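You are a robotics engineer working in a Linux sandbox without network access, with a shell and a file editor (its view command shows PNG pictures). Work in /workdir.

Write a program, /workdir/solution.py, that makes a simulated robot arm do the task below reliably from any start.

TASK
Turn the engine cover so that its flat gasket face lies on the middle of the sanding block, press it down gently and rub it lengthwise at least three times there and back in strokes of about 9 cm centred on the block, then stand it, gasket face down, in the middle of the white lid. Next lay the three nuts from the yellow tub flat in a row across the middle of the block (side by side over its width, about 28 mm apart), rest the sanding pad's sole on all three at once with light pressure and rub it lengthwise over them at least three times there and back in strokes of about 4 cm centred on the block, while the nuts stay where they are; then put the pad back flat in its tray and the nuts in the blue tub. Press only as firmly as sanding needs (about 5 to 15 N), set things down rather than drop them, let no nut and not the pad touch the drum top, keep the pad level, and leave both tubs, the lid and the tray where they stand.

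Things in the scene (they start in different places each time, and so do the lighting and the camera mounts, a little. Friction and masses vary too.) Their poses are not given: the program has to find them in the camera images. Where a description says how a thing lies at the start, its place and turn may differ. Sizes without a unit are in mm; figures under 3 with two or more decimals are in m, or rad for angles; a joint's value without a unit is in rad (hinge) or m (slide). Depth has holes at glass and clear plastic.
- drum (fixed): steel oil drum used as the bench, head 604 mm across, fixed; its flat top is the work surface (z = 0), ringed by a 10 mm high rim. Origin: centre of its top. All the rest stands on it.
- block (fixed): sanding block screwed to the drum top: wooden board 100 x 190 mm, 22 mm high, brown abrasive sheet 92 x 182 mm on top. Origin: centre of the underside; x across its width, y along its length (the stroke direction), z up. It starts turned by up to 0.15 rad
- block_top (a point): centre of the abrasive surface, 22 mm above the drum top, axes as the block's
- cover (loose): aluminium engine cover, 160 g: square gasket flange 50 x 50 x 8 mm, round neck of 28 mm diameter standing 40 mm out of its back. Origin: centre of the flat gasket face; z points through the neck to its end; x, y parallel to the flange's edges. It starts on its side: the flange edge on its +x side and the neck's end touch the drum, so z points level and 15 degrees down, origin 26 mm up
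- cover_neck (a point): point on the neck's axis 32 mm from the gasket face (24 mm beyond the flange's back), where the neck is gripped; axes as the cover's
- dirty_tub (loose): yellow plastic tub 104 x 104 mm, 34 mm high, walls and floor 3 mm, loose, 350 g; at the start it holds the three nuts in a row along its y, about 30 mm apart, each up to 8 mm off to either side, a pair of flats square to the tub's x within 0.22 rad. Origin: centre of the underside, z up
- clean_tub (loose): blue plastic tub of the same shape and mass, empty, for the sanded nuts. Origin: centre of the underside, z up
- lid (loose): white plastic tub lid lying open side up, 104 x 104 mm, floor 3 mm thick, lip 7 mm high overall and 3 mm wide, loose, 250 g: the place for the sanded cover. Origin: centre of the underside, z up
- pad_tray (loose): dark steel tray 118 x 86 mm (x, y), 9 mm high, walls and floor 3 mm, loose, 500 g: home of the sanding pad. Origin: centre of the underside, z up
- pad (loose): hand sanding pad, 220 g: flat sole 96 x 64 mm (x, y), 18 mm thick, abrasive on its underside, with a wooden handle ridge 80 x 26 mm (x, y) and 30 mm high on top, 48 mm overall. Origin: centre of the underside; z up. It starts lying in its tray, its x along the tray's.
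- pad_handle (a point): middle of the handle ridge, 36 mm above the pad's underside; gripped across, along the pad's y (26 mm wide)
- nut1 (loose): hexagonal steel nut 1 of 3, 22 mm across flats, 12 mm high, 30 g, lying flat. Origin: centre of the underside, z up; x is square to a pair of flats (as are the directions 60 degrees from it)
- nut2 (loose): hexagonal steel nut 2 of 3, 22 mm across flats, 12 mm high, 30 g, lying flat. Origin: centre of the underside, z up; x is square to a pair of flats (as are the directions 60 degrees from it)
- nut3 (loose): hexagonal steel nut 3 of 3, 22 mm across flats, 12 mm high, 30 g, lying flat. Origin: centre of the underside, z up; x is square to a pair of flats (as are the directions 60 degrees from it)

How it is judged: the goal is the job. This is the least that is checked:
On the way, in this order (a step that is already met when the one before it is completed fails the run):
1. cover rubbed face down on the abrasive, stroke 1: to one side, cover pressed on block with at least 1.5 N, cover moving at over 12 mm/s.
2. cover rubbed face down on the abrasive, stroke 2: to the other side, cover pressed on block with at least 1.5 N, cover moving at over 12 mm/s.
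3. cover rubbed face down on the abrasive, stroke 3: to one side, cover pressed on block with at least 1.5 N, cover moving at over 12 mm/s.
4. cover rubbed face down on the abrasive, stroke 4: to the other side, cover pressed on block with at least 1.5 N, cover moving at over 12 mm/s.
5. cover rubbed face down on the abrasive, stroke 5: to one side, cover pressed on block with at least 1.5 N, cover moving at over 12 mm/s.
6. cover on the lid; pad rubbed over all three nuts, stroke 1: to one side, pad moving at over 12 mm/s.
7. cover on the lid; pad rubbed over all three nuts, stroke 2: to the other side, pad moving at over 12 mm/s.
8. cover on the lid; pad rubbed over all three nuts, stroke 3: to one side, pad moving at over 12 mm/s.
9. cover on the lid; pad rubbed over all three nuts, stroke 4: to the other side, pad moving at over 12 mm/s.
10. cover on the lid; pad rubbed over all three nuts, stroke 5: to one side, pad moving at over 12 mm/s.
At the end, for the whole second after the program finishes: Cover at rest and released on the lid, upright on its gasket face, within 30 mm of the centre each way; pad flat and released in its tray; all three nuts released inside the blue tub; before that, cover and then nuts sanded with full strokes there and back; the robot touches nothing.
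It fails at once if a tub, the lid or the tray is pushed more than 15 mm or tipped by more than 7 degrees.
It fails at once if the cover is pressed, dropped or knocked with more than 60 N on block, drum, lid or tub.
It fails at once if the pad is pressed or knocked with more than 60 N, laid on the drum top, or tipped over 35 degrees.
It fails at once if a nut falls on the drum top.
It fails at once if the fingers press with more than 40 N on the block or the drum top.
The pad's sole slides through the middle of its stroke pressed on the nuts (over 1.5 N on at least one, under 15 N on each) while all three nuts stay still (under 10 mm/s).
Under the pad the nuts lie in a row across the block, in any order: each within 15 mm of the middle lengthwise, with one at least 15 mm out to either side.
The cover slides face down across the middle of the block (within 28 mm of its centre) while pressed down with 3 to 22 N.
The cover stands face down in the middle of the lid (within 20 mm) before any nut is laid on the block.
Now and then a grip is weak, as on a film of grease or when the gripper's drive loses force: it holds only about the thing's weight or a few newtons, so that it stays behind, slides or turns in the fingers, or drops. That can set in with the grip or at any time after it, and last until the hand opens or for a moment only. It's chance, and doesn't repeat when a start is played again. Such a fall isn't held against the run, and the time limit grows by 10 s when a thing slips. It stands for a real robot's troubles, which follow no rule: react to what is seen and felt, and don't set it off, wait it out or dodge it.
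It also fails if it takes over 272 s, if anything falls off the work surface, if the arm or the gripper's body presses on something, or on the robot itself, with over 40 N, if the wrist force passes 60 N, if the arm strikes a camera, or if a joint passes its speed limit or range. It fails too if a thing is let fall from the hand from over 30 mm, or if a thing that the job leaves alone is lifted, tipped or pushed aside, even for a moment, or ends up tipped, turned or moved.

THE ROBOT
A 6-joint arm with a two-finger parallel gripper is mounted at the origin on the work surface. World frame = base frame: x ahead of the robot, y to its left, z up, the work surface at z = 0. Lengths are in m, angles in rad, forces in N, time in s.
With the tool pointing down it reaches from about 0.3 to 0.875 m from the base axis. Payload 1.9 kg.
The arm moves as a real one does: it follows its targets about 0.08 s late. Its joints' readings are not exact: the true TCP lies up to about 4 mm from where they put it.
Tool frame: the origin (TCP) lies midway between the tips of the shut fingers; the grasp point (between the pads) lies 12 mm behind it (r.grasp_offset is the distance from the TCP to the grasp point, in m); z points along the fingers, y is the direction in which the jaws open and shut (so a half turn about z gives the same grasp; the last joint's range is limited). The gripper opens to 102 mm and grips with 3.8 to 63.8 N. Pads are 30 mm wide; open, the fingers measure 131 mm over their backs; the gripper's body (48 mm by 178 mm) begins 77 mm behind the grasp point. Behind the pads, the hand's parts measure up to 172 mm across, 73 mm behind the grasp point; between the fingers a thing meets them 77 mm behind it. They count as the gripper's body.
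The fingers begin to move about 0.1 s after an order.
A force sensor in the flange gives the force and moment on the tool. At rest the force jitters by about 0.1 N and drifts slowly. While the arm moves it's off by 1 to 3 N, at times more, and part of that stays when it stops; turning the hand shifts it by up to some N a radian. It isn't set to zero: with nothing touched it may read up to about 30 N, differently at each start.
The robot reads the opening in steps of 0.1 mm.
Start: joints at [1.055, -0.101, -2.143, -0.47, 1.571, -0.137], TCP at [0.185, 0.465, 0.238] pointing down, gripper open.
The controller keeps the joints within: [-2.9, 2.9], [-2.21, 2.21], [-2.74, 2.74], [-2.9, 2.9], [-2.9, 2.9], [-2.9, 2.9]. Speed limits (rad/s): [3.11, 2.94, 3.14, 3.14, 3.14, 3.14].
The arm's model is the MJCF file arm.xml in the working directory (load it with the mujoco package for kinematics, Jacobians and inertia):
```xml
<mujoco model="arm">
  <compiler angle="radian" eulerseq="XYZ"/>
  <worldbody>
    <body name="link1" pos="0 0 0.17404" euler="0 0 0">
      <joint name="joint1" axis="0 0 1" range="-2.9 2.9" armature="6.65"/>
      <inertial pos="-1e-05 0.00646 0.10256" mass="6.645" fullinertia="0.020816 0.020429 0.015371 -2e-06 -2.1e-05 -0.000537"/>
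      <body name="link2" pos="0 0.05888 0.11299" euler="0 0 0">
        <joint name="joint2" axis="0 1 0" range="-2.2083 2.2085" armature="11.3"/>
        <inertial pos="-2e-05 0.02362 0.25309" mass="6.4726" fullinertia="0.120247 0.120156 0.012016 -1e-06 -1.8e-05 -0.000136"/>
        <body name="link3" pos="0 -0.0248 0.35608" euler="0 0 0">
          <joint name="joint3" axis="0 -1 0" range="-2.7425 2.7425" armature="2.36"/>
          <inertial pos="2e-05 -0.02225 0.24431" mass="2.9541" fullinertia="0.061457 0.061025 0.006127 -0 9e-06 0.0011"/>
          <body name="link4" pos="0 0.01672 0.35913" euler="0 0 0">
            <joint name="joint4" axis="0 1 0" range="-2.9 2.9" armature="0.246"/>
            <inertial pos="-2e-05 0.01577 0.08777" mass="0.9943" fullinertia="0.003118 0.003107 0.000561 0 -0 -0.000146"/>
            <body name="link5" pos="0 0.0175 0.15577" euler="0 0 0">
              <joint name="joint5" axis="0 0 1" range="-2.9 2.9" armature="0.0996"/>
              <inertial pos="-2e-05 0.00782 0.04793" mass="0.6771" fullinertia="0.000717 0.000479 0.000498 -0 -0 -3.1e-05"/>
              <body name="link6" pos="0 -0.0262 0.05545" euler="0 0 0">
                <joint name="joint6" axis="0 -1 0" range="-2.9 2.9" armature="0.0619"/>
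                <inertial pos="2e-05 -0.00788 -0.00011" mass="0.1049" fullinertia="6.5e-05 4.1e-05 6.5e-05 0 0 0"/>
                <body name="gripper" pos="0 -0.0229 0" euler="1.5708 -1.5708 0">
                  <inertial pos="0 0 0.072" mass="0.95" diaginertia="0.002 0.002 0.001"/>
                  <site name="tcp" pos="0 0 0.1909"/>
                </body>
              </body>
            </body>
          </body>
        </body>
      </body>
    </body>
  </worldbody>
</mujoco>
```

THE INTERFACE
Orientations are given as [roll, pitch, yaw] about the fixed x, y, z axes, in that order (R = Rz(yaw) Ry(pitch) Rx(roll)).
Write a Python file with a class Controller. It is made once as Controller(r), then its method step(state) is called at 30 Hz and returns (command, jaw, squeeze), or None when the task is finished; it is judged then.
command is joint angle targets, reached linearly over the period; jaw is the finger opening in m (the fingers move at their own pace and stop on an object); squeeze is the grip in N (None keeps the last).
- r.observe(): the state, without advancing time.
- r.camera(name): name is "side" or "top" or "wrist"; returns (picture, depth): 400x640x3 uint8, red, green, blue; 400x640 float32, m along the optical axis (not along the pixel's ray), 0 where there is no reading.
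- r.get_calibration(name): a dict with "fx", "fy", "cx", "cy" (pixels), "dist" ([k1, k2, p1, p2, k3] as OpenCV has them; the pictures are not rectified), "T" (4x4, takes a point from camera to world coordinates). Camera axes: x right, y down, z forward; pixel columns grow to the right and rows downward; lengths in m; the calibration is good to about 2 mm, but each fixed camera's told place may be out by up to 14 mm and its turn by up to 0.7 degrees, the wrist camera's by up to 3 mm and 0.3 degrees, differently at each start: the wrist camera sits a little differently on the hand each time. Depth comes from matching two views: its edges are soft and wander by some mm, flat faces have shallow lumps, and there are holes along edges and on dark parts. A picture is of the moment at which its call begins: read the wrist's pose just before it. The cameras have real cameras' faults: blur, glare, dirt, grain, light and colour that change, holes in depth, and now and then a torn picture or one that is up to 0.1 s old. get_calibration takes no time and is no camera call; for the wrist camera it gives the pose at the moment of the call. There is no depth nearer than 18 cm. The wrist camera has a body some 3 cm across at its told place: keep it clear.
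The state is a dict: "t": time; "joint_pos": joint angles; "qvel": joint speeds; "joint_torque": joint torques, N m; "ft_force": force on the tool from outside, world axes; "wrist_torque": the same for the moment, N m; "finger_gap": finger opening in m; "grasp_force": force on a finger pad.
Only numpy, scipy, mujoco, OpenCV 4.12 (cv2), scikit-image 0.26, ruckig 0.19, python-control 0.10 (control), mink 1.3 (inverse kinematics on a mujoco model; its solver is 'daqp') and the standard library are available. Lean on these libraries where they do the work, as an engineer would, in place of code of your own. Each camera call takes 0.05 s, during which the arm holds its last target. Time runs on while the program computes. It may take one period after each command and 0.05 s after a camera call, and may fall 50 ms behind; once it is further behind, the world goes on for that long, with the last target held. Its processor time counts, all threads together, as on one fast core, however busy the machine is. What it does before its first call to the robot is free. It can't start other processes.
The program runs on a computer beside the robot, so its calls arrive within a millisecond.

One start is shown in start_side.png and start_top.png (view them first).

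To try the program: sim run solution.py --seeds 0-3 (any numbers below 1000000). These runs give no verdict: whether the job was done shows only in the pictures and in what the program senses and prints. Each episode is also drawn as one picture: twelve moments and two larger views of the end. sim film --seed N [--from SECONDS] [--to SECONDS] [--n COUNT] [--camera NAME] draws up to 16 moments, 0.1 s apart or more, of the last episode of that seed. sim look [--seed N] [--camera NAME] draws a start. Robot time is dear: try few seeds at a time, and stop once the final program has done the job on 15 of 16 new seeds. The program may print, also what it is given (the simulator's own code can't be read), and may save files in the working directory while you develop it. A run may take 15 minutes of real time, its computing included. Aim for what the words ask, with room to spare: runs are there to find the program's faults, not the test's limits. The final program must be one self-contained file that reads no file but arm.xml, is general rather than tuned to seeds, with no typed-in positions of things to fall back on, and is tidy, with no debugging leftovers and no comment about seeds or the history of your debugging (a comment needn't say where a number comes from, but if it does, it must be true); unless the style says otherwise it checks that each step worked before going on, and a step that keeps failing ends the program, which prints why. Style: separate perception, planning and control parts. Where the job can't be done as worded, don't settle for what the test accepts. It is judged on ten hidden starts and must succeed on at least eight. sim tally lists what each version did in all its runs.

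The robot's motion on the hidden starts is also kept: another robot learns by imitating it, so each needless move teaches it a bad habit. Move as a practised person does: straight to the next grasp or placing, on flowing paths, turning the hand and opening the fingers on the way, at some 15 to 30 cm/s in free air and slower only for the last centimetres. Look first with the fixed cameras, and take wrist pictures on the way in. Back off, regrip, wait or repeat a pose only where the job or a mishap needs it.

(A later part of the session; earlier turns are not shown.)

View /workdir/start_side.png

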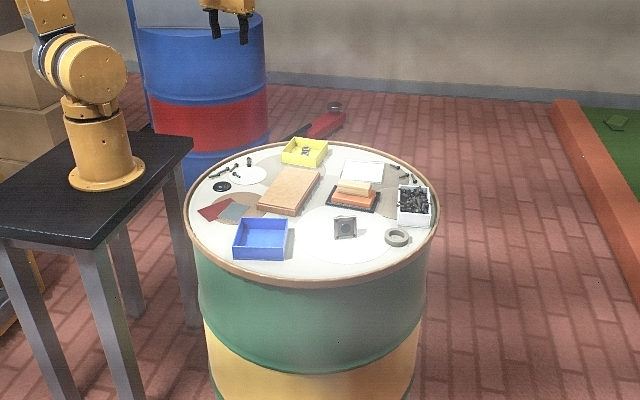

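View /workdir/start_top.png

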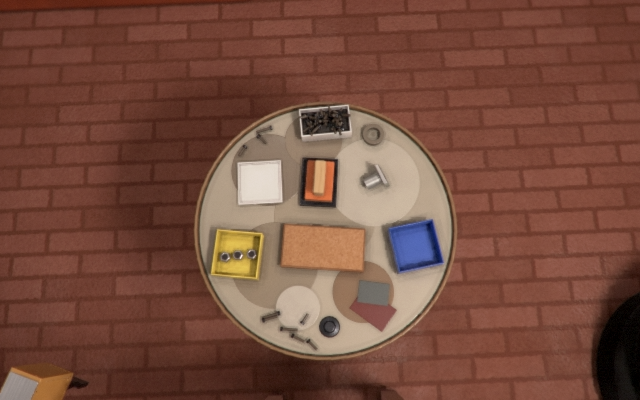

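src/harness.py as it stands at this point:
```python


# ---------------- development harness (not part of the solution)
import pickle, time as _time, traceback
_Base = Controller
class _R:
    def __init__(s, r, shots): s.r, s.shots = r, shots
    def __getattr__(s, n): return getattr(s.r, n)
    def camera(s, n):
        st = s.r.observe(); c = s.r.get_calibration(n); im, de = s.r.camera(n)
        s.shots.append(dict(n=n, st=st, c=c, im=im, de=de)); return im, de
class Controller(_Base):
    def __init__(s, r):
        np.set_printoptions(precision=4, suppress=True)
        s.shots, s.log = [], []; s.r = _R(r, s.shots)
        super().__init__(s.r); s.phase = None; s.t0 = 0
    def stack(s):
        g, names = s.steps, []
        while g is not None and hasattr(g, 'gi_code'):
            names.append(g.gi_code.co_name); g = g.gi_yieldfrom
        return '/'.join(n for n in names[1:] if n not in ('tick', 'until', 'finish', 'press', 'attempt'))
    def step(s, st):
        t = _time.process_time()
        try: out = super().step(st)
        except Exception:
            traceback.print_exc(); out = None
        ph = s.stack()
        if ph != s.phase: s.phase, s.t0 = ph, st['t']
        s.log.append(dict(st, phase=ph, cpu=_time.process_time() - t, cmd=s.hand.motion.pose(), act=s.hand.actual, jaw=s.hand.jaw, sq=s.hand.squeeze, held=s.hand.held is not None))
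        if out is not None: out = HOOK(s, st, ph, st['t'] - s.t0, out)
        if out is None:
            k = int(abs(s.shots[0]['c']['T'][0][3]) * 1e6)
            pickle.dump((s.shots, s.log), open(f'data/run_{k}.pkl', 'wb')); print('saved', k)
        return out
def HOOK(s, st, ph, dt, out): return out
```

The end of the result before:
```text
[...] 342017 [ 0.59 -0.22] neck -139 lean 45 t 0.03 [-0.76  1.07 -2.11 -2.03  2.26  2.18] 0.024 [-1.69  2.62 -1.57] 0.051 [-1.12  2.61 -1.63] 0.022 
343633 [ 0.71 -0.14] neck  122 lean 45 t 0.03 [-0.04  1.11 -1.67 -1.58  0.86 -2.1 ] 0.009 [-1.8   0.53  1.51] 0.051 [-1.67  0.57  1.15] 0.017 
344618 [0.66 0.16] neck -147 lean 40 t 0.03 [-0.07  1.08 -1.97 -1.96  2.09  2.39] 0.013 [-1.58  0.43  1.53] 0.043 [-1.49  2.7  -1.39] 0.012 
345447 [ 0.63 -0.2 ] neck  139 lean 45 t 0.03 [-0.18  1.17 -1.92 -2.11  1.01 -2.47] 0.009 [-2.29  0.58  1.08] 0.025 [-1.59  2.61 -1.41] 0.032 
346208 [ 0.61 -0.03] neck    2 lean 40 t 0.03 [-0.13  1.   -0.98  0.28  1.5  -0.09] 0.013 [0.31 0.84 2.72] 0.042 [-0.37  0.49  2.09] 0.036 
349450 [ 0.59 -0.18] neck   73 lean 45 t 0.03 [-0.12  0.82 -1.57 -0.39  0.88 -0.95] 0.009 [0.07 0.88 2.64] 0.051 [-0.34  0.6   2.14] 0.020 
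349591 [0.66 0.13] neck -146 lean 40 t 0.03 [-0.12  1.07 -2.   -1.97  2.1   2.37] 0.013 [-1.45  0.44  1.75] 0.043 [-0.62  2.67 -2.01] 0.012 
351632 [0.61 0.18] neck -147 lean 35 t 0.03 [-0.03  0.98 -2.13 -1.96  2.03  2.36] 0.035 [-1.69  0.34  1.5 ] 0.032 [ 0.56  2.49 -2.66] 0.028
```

```bash
cd /workdir; cat > plot.py <<'E'
import pickle,sys,glob,os,numpy as np,matplotlib; matplotlib.use('Agg'); import matplotlib.pyplot as plt
def load(k=None):
    f=f'data/run_{k}.pkl' if k and k!='-' else max(glob.glob('data/run_*'),key=os.path.getmtime)
    return pickle.load(open(f,'rb'))
if __name__=='__main__':
    sh,log=load(sys.argv[1] if len(sys.argv)>1 else None)
    t0,t1=(float(sys.argv[2]),float(sys.argv[3])) if len(sys.argv)>3 else (0,999)
    F0=log[0]['ft_force'];M0=log[0]['wrist_torque']
    log=[l for l in log if t0<=l['t']<=t1]; g=lambda k:np.array([l[k] for l in log]); t=g('t')
    fig,ax=plt.subplots(6,1,figsize=(19,13),sharex=True)
    ax[0].plot(t,g('ft_force')-F0); ax[1].plot(t,g('wrist_torque')-M0); ax[2].plot(t,g('act')[:,2]*1e3,t,g('cmd')[:,2]*1e3)
    ax[3].plot(t,g('finger_gap')*1e3,t,g('grasp_force')); ax[4].plot(t[1:],np.linalg.norm(np.diff(g('act')[:,:3],axis=0),axis=1)/np.diff(t)); ax[4].plot(t,g('cpu'))
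    ax[5].plot(t,(g('act')-g('cmd'))[:,2]*1e3 if t1<999 else g('act')[:,[0,1,5]])
    p=None
    for l in log:
        if l['phase']!=p: p=l['phase']; [a.axvline(l['t'],c='k',lw=.3) for a in ax]; ax[2].text(l['t'],ax[2].get_ylim()[1],p.split('/')[-1],rotation=90,va='top',size=8)
    for a,n in zip(ax,['F','M','z','gap,grip','speed,cpu','x y yaw / zerr']): a.set_ylabel(n); a.grid(axis='y')
    plt.tight_layout(); plt.savefig('m.png',dpi=100)
E
sim run dev.py --seeds 1; python plot.py
```

View /workdir/m.png

```text
seed 1: ran (56.55 s, 0.22 s of it while the program computed)
  peaks (forces smoothed over 0.04 s; joint_speed as a share of its limit): {'wrist_N': 28.25, 'joint_speed': 0.67}
  printed:
    CoverPlan(lean=np.float64(0.7880161572754398), yaw=np.float64(1.325154543235994), on_block=np.float64(-2.1655039607526656), on_lid=np.float64(-1.816438110353799), relay=False)
    cover early 0.0011950610260803227
    lid early 0.003661435513405427
    cover seen True True [-0.0053 -0.0026  0.003 ]
    [array([ 6.5, 28.6,  3. ]), array([ 4.7, -2.7,  3. ]), array([  5. , -32.1,   3. ])]
    nut room 0.004791061914426985 0.003 gap 0.021526999999999998 early 0.0001682829215134407
    nut room 0.005 0.003 gap 0.021526999999999998 early 0.00031086920369702287
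    nut room 0.002834780688636726 0.003 gap 0.021526999999999998 early 0.0004296945557131504
    [array([28.8,  2.2, 22. ]), array([-26.8,   1.8,  22. ]), array([ 0.9,  1.8, 22. ])]
    pad seen True
    pad early 0.0006538016429660232
    tray early -2.772425688812863e-05
    pad seen True [0.0014 0.0054 0.003 ]
    [array([-26.7,   2.8,  22. ]), array([ 0.9,  3.1, 22. ]), array([28.8,  3.8, 22. ])]
    nut room 0.004804288488415055 0.003 gap 0.021526999999999998 early 0.0004134090047092816
    nut room 0.005 0.003 gap 0.02163 early -0.0004284600491098571
    nut room 0.005 0.003 gap 0.02163 early -0.0006813084842422872
    [array([-25.3,   1.5,   3. ]), array([27.1,  1.5,  3. ]), array([0.4, 1.3, 3. ])]
    Done.
    saved 307883
seed 1 drawn, picture: /workdir/pics/film_25_1.png
1 run
```

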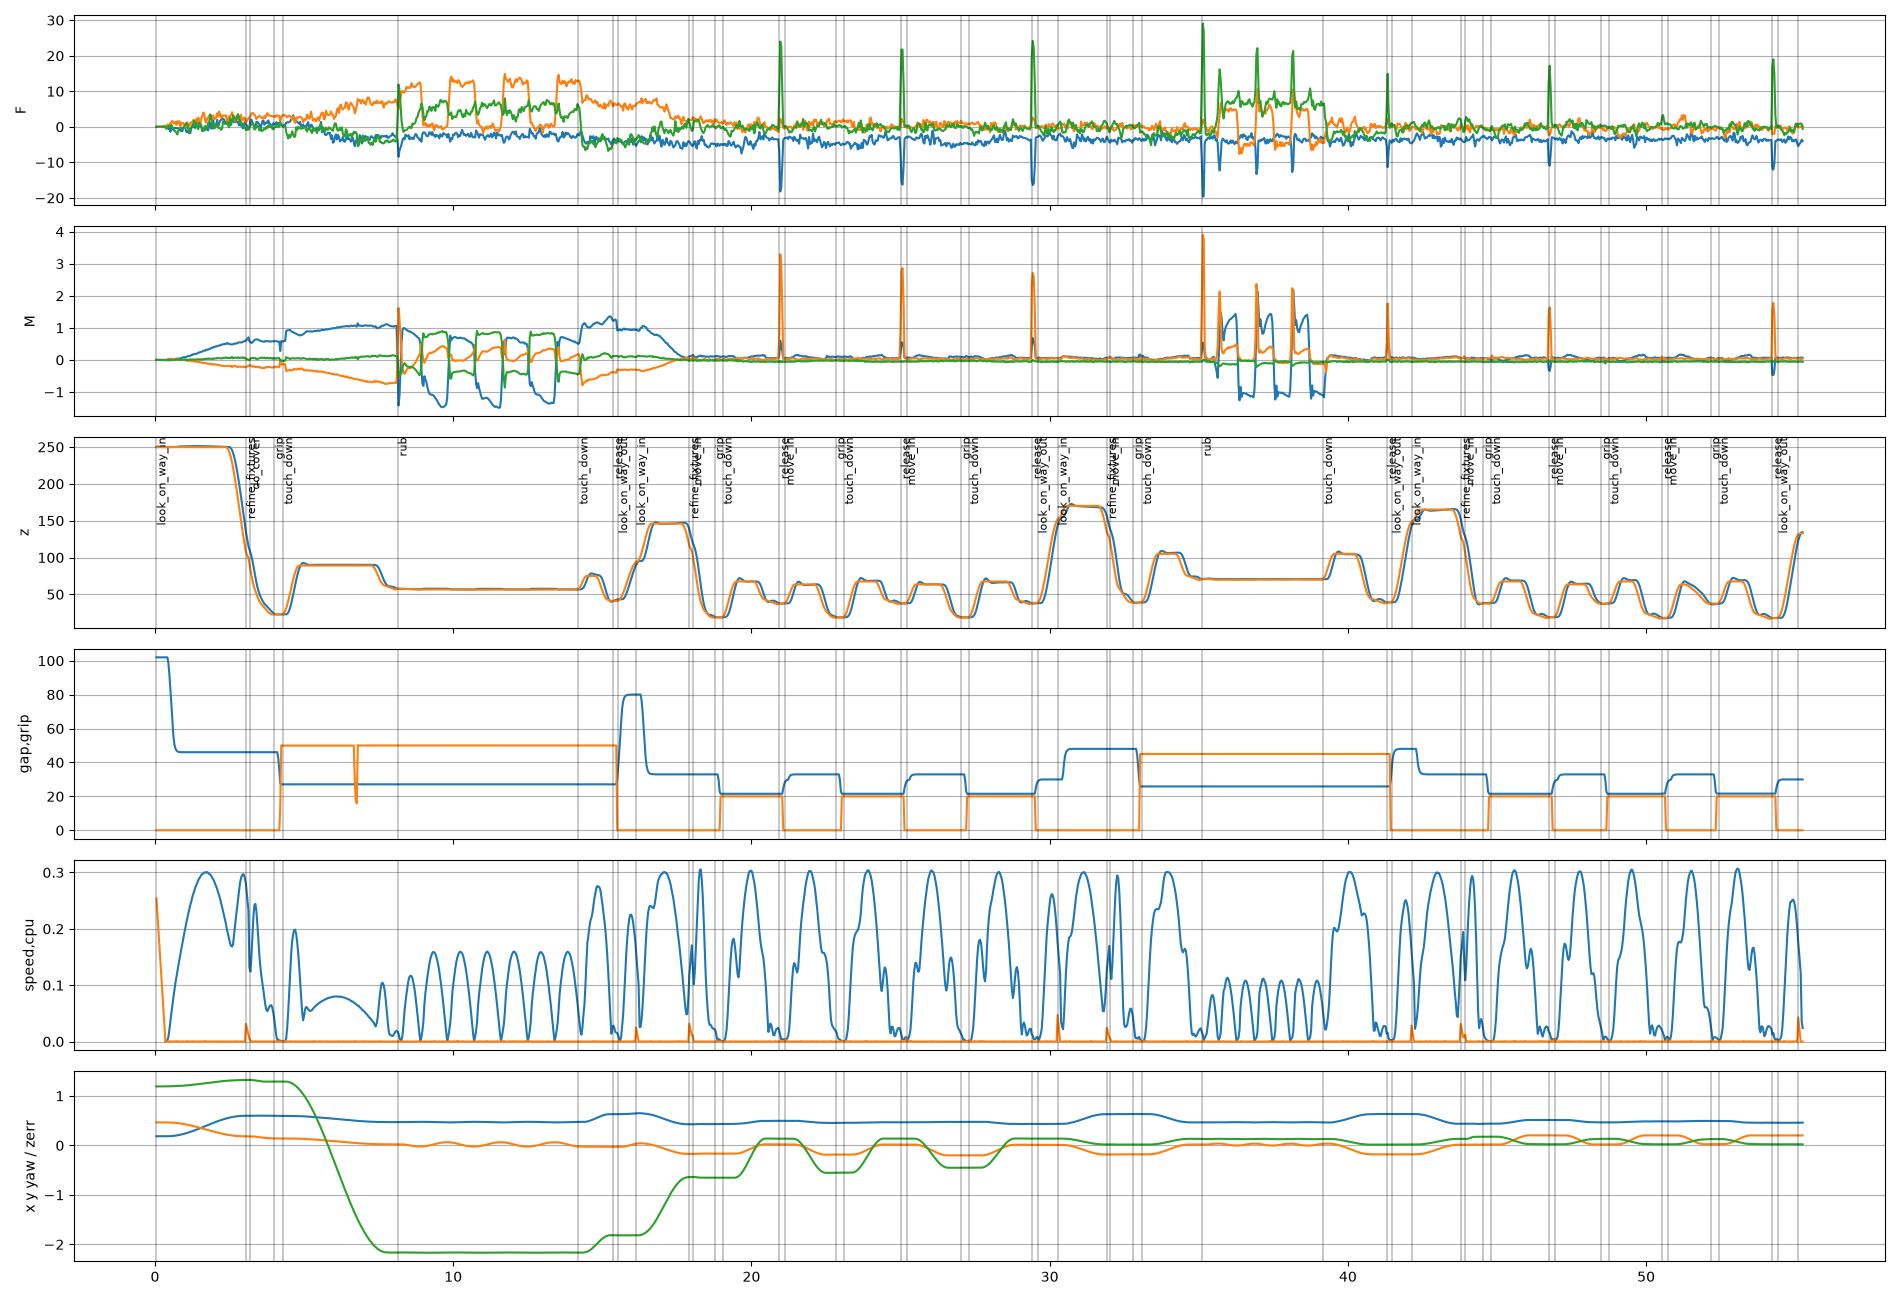

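```bash
cd /workdir; python plot.py - 33.8 42; cp m.png m2.png; python plot.py - 6 16.2; python - <<'E'
from plot import *
np.set_printoptions(precision=2,suppress=True,linewidth=170)
sh,log=load()
for l in log:
    if 20.1<l['t']<21.3 or 6.6<l['t']<7: print('%.2f'%l['t'],l['cmd'][:3]*1e3,(l['act']-l['cmd'])[:3]*1e3,l['ft_force']-log[0]['ft_force'],l['wrist_torque']-log[0]['wrist_torque'],l['grasp_force'],l['finger_gap'])
E
```

View /workdir/m.png

View /workdir/m2.png

View /workdir/pics/film_25_1.png

```text
6.63 [496.68  46.87  89.05] [6.15 5.66 1.04] [-3.09  5.83 -2.08] [ 1.05 -0.58  0.07] 49.91534661501646 0.027089
6.67 [495.09  45.39  89.05] [6.06 5.56 1.05] [-4.37  5.41 -1.38] [ 1.07 -0.6   0.07] 49.91538120433688 0.027089
6.70 [493.55  43.95  89.05] [5.95 5.45 1.04] [-5.44  3.79 -1.81] [ 1.06 -0.6   0.06] 28.58324110507965 0.027398
6.73 [492.04  42.54  89.05] [5.85 5.34 1.04] [-4.01  4.66 -1.49] [ 1.06 -0.6   0.09] 17.816707491874695 0.027500999999999998
6.77 [490.57  41.16  89.05] [5.75 5.22 1.05] [-3.55  5.97 -2.02] [ 1.04 -0.61  0.09] 15.8907151222229 0.027604
6.80 [489.14  39.83  89.05] [5.62 5.12 1.04] [-4.61  7.84 -5.46] [ 1.14 -0.61  0.02] 50.240510587973404 0.027089
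6.83 [487.75  38.53  89.05] [5.45 5.   1.01] [-3.98  7.33 -5.21] [ 1.07 -0.61  0.08] 49.99504219740629 0.027089
6.87 [486.4   37.27  89.05] [5.34 4.86 1.02] [-2.31  7.57 -3.39] [ 1.07 -0.63  0.08] 49.994493294507265 0.027089
6.90 [485.1   36.05  89.05] [5.21 4.71 1.  ] [-3.21  6.61 -4.08] [ 1.07 -0.64  0.1 ] 49.99527867883444 0.027089
6.93 [483.84  34.88  89.05] [5.07 4.59 1.01] [-4.7   7.24 -3.37] [ 1.06 -0.64  0.1 ] 49.99539200216532 0.027089
6.97 [482.63  33.75  89.05] [4.95 4.45 1.01] [-4.18  7.57 -2.41] [ 1.06 -0.64  0.1 ] 49.99590491876006 0.027089
20.13 [488.15  -1.12  65.96] [ -7.99 -22.44   1.46] [-5.29  0.99  0.42] [ 0.12  0.04 -0.05] 19.997063360642642 0.021526999999999998
20.17 [490.04   4.57  63.72] [ -7.24 -20.16   3.66] [-3.97  0.74  0.48] [ 0.13  0.04 -0.06] 19.99730486946646 0.021526999999999998
20.20 [491.67   9.46  60.75] [ -6.26 -17.69   6.54] [-3.95  2.29  1.25] [ 0.14  0.03 -0.05] 19.99757108045742 0.021526999999999998
20.23 [493.01  13.51  57.31] [ -5.25 -15.02   9.28] [-2.96  2.64  0.22] [ 0.13  0.05 -0.05] 19.997957011219114 0.021526999999999998
20.27 [494.06  16.67  53.76] [ -4.1  -12.2   11.48] [-1.47  1.85 -0.05] [ 0.13  0.02 -0.06] 19.998321938328445 0.021526999999999998
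20.30 [494.8   18.91  50.42] [-2.88 -9.26 12.65] [-3.53  0.16 -0.48] [ 0.14  0.   -0.06] 19.998531264136545 0.021526999999999998
20.33 [495.23  20.21  47.61] [-1.85 -6.21 12.36] [-2.93 -0.04  0.21] [ 0.14  0.01 -0.06] 19.99882349569816 0.021526999999999998
20.37 [495.35  20.55  45.11] [-1.12 -3.08 11.03] [-2.62 -0.27  0.73] [ 0.15 -0.01 -0.06] 19.99877180729527 0.021526999999999998
20.40 [495.35  20.55  43.6 ] [-0.89 -0.5   8.34] [-3.57 -0.02 -0.9 ] [ 0.13 -0.01 -0.06] 19.999224115745164 0.021526999999999998
20.43 [495.35  20.55  43.  ] [-1.09  1.13  4.89] [-2.    1.33 -1.95] [ 0.15  0.   -0.06] 19.99937449232675 0.021526999999999998
20.47 [495.35  20.55  42.5 ] [-1.57  1.88  1.83] [-2.43 -0.11 -1.84] [ 0.11  0.01 -0.07] 19.99953012156766 0.021526999999999998
20.50 [495.35  20.55  42.  ] [-2.14  1.95 -0.36] [-2.94 -0.14 -1.44] [ 0.04  0.03 -0.05] 19.999741818755865 0.021526999999999998
20.53 [495.35  20.55  41.5 ] [-2.47  1.81 -1.42] [-3.11 -0.01 -0.68] [ 0.06  0.03 -0.06] 19.99998449056875 0.021526999999999998
20.57 [495.35  20.55  41.  ] [-2.33  1.49 -1.37] [-3.21 -0.62 -0.7 ] [ 0.06  0.04 -0.05] 19.99976707797032 0.021526999999999998
20.60 [495.35  20.55  40.5 ] [-1.78  1.1  -0.55] [-3.86 -0.47 -0.63] [ 0.05  0.03 -0.05] 19.999712267308496 0.021526999999999998
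20.63 [495.35  20.55  40.  ] [-1.02  0.7   0.58] [-3.33 -0.94 -0.14] [ 0.05  0.02 -0.06] 19.999887190642767 0.021526999999999998
20.67 [495.35  20.55  39.5 ] [-0.28  0.38  1.65] [-3.39 -0.48 -0.15] [ 0.06  0.03 -0.05] 20.00004590547178 0.021526999999999998
20.70 [495.35  20.55  39.  ] [0.27 0.14 2.47] [-2.98 -0.33  0.56] [ 0.05  0.01 -0.05] 20.000098374439403 0.021526999999999998
20.73 [495.35  20.55  38.5 ] [ 0.61 -0.02  2.95] [-3.49 -0.54  0.43] [ 0.05  0.03 -0.05] 20.000025032786652 0.021526999999999998
20.77 [495.35  20.55  38.  ] [ 0.74 -0.12  3.12] [-3.47 -0.59  0.24] [ 0.05  0.02 -0.07] 19.999894156353548 0.021526999999999998
20.80 [495.35  20.55  37.5 ] [ 0.71 -0.14  3.06] [-3.47 -0.85 -0.18] [ 0.06  0.03 -0.06] 19.99986690992955 0.021526999999999998
20.83 [495.35  20.55  37.  ] [ 0.58 -0.15  2.84] [-3.53 -1.04  0.04] [ 0.05  0.05 -0.05] 19.999898862442933 0.021526999999999998
20.87 [495.35  20.55  36.5 ] [ 0.43 -0.13  2.58] [-3.51 -1.01 -0.55] [ 0.06  0.05 -0.05] 19.99995150777977 0.021526999999999998
20.90 [495.59  20.43  37.67] [0.02 0.   0.62] [-3.5  -1.47 -0.81] [ 0.06  0.04 -0.07] 19.99994693615008 0.021526999999999998
20.93 [495.59  20.43  37.67] [0. 0. 0.] [-7.06 -0.16 10.41] [ 0.14  0.82 -0.06] 20.005666119977832 0.021526999999999998
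20.97 [495.59  20.43  37.67] [ 0.31  0.02 -0.19] [-18.2   2.3  24. ] [ 0.6   3.29 -0.04] 20.009876280091703 0.021526999999999998
21.00 [495.59  20.43  37.67] [ 0.36 -0.01 -0.27] [-17.08   1.54  22.56] [ 0.39  3.   -0.07] 20.02374509058427 0.021526999999999998
21.03 [495.59  20.43  37.67] [ 0.34 -0.01 -0.13] [-10.79   0.94  10.19] [ 0.28  1.65 -0.07] 20.010690906783566 0.021526999999999998
21.07 [495.59  20.43  37.67] [ 0.26 -0.02 -0.04] [-3.62 -0.31  0.11] [ 0.04  0.07 -0.05] 0.0 0.02472
21.10 [495.59  20.43  37.67] [ 0.31 -0.02  0.1 ] [-3.25 -0.51  0.02] [ 0.04  0.03 -0.06] 0.0 0.027398
21.13 [495.59  20.43  38.22] [ 0.35 -0.03 -0.38] [-3.17 -0.28  0.18] [ 0.06  0.02 -0.06] 0.0 0.028737
21.17 [495.59  20.43  39.83] [ 0.31 -0.02 -2.03] [-3.12 -0.27  0.12] [ 0.05  0.02 -0.06] 0.0 0.029355
21.20 [495.59  20.43  42.35] [ 0.13 -0.   -4.65] [-2.96 -0.05 -0.4 ] [ 0.06  0.03 -0.06] 0.0 0.029664
21.23 [495.59  20.43  45.58] [-0.21  0.03 -7.82] [-3.42 -0.19 -0.84] [ 0.05  0.02 -0.05] 0.0 0.029869999999999997
21.27 [495.59  20.43  49.24] [ -0.61   0.06 -10.85] [-2.78  0.11 -1.64] [ 0.06  0.05 -0.06] 0.0 0.031415
```

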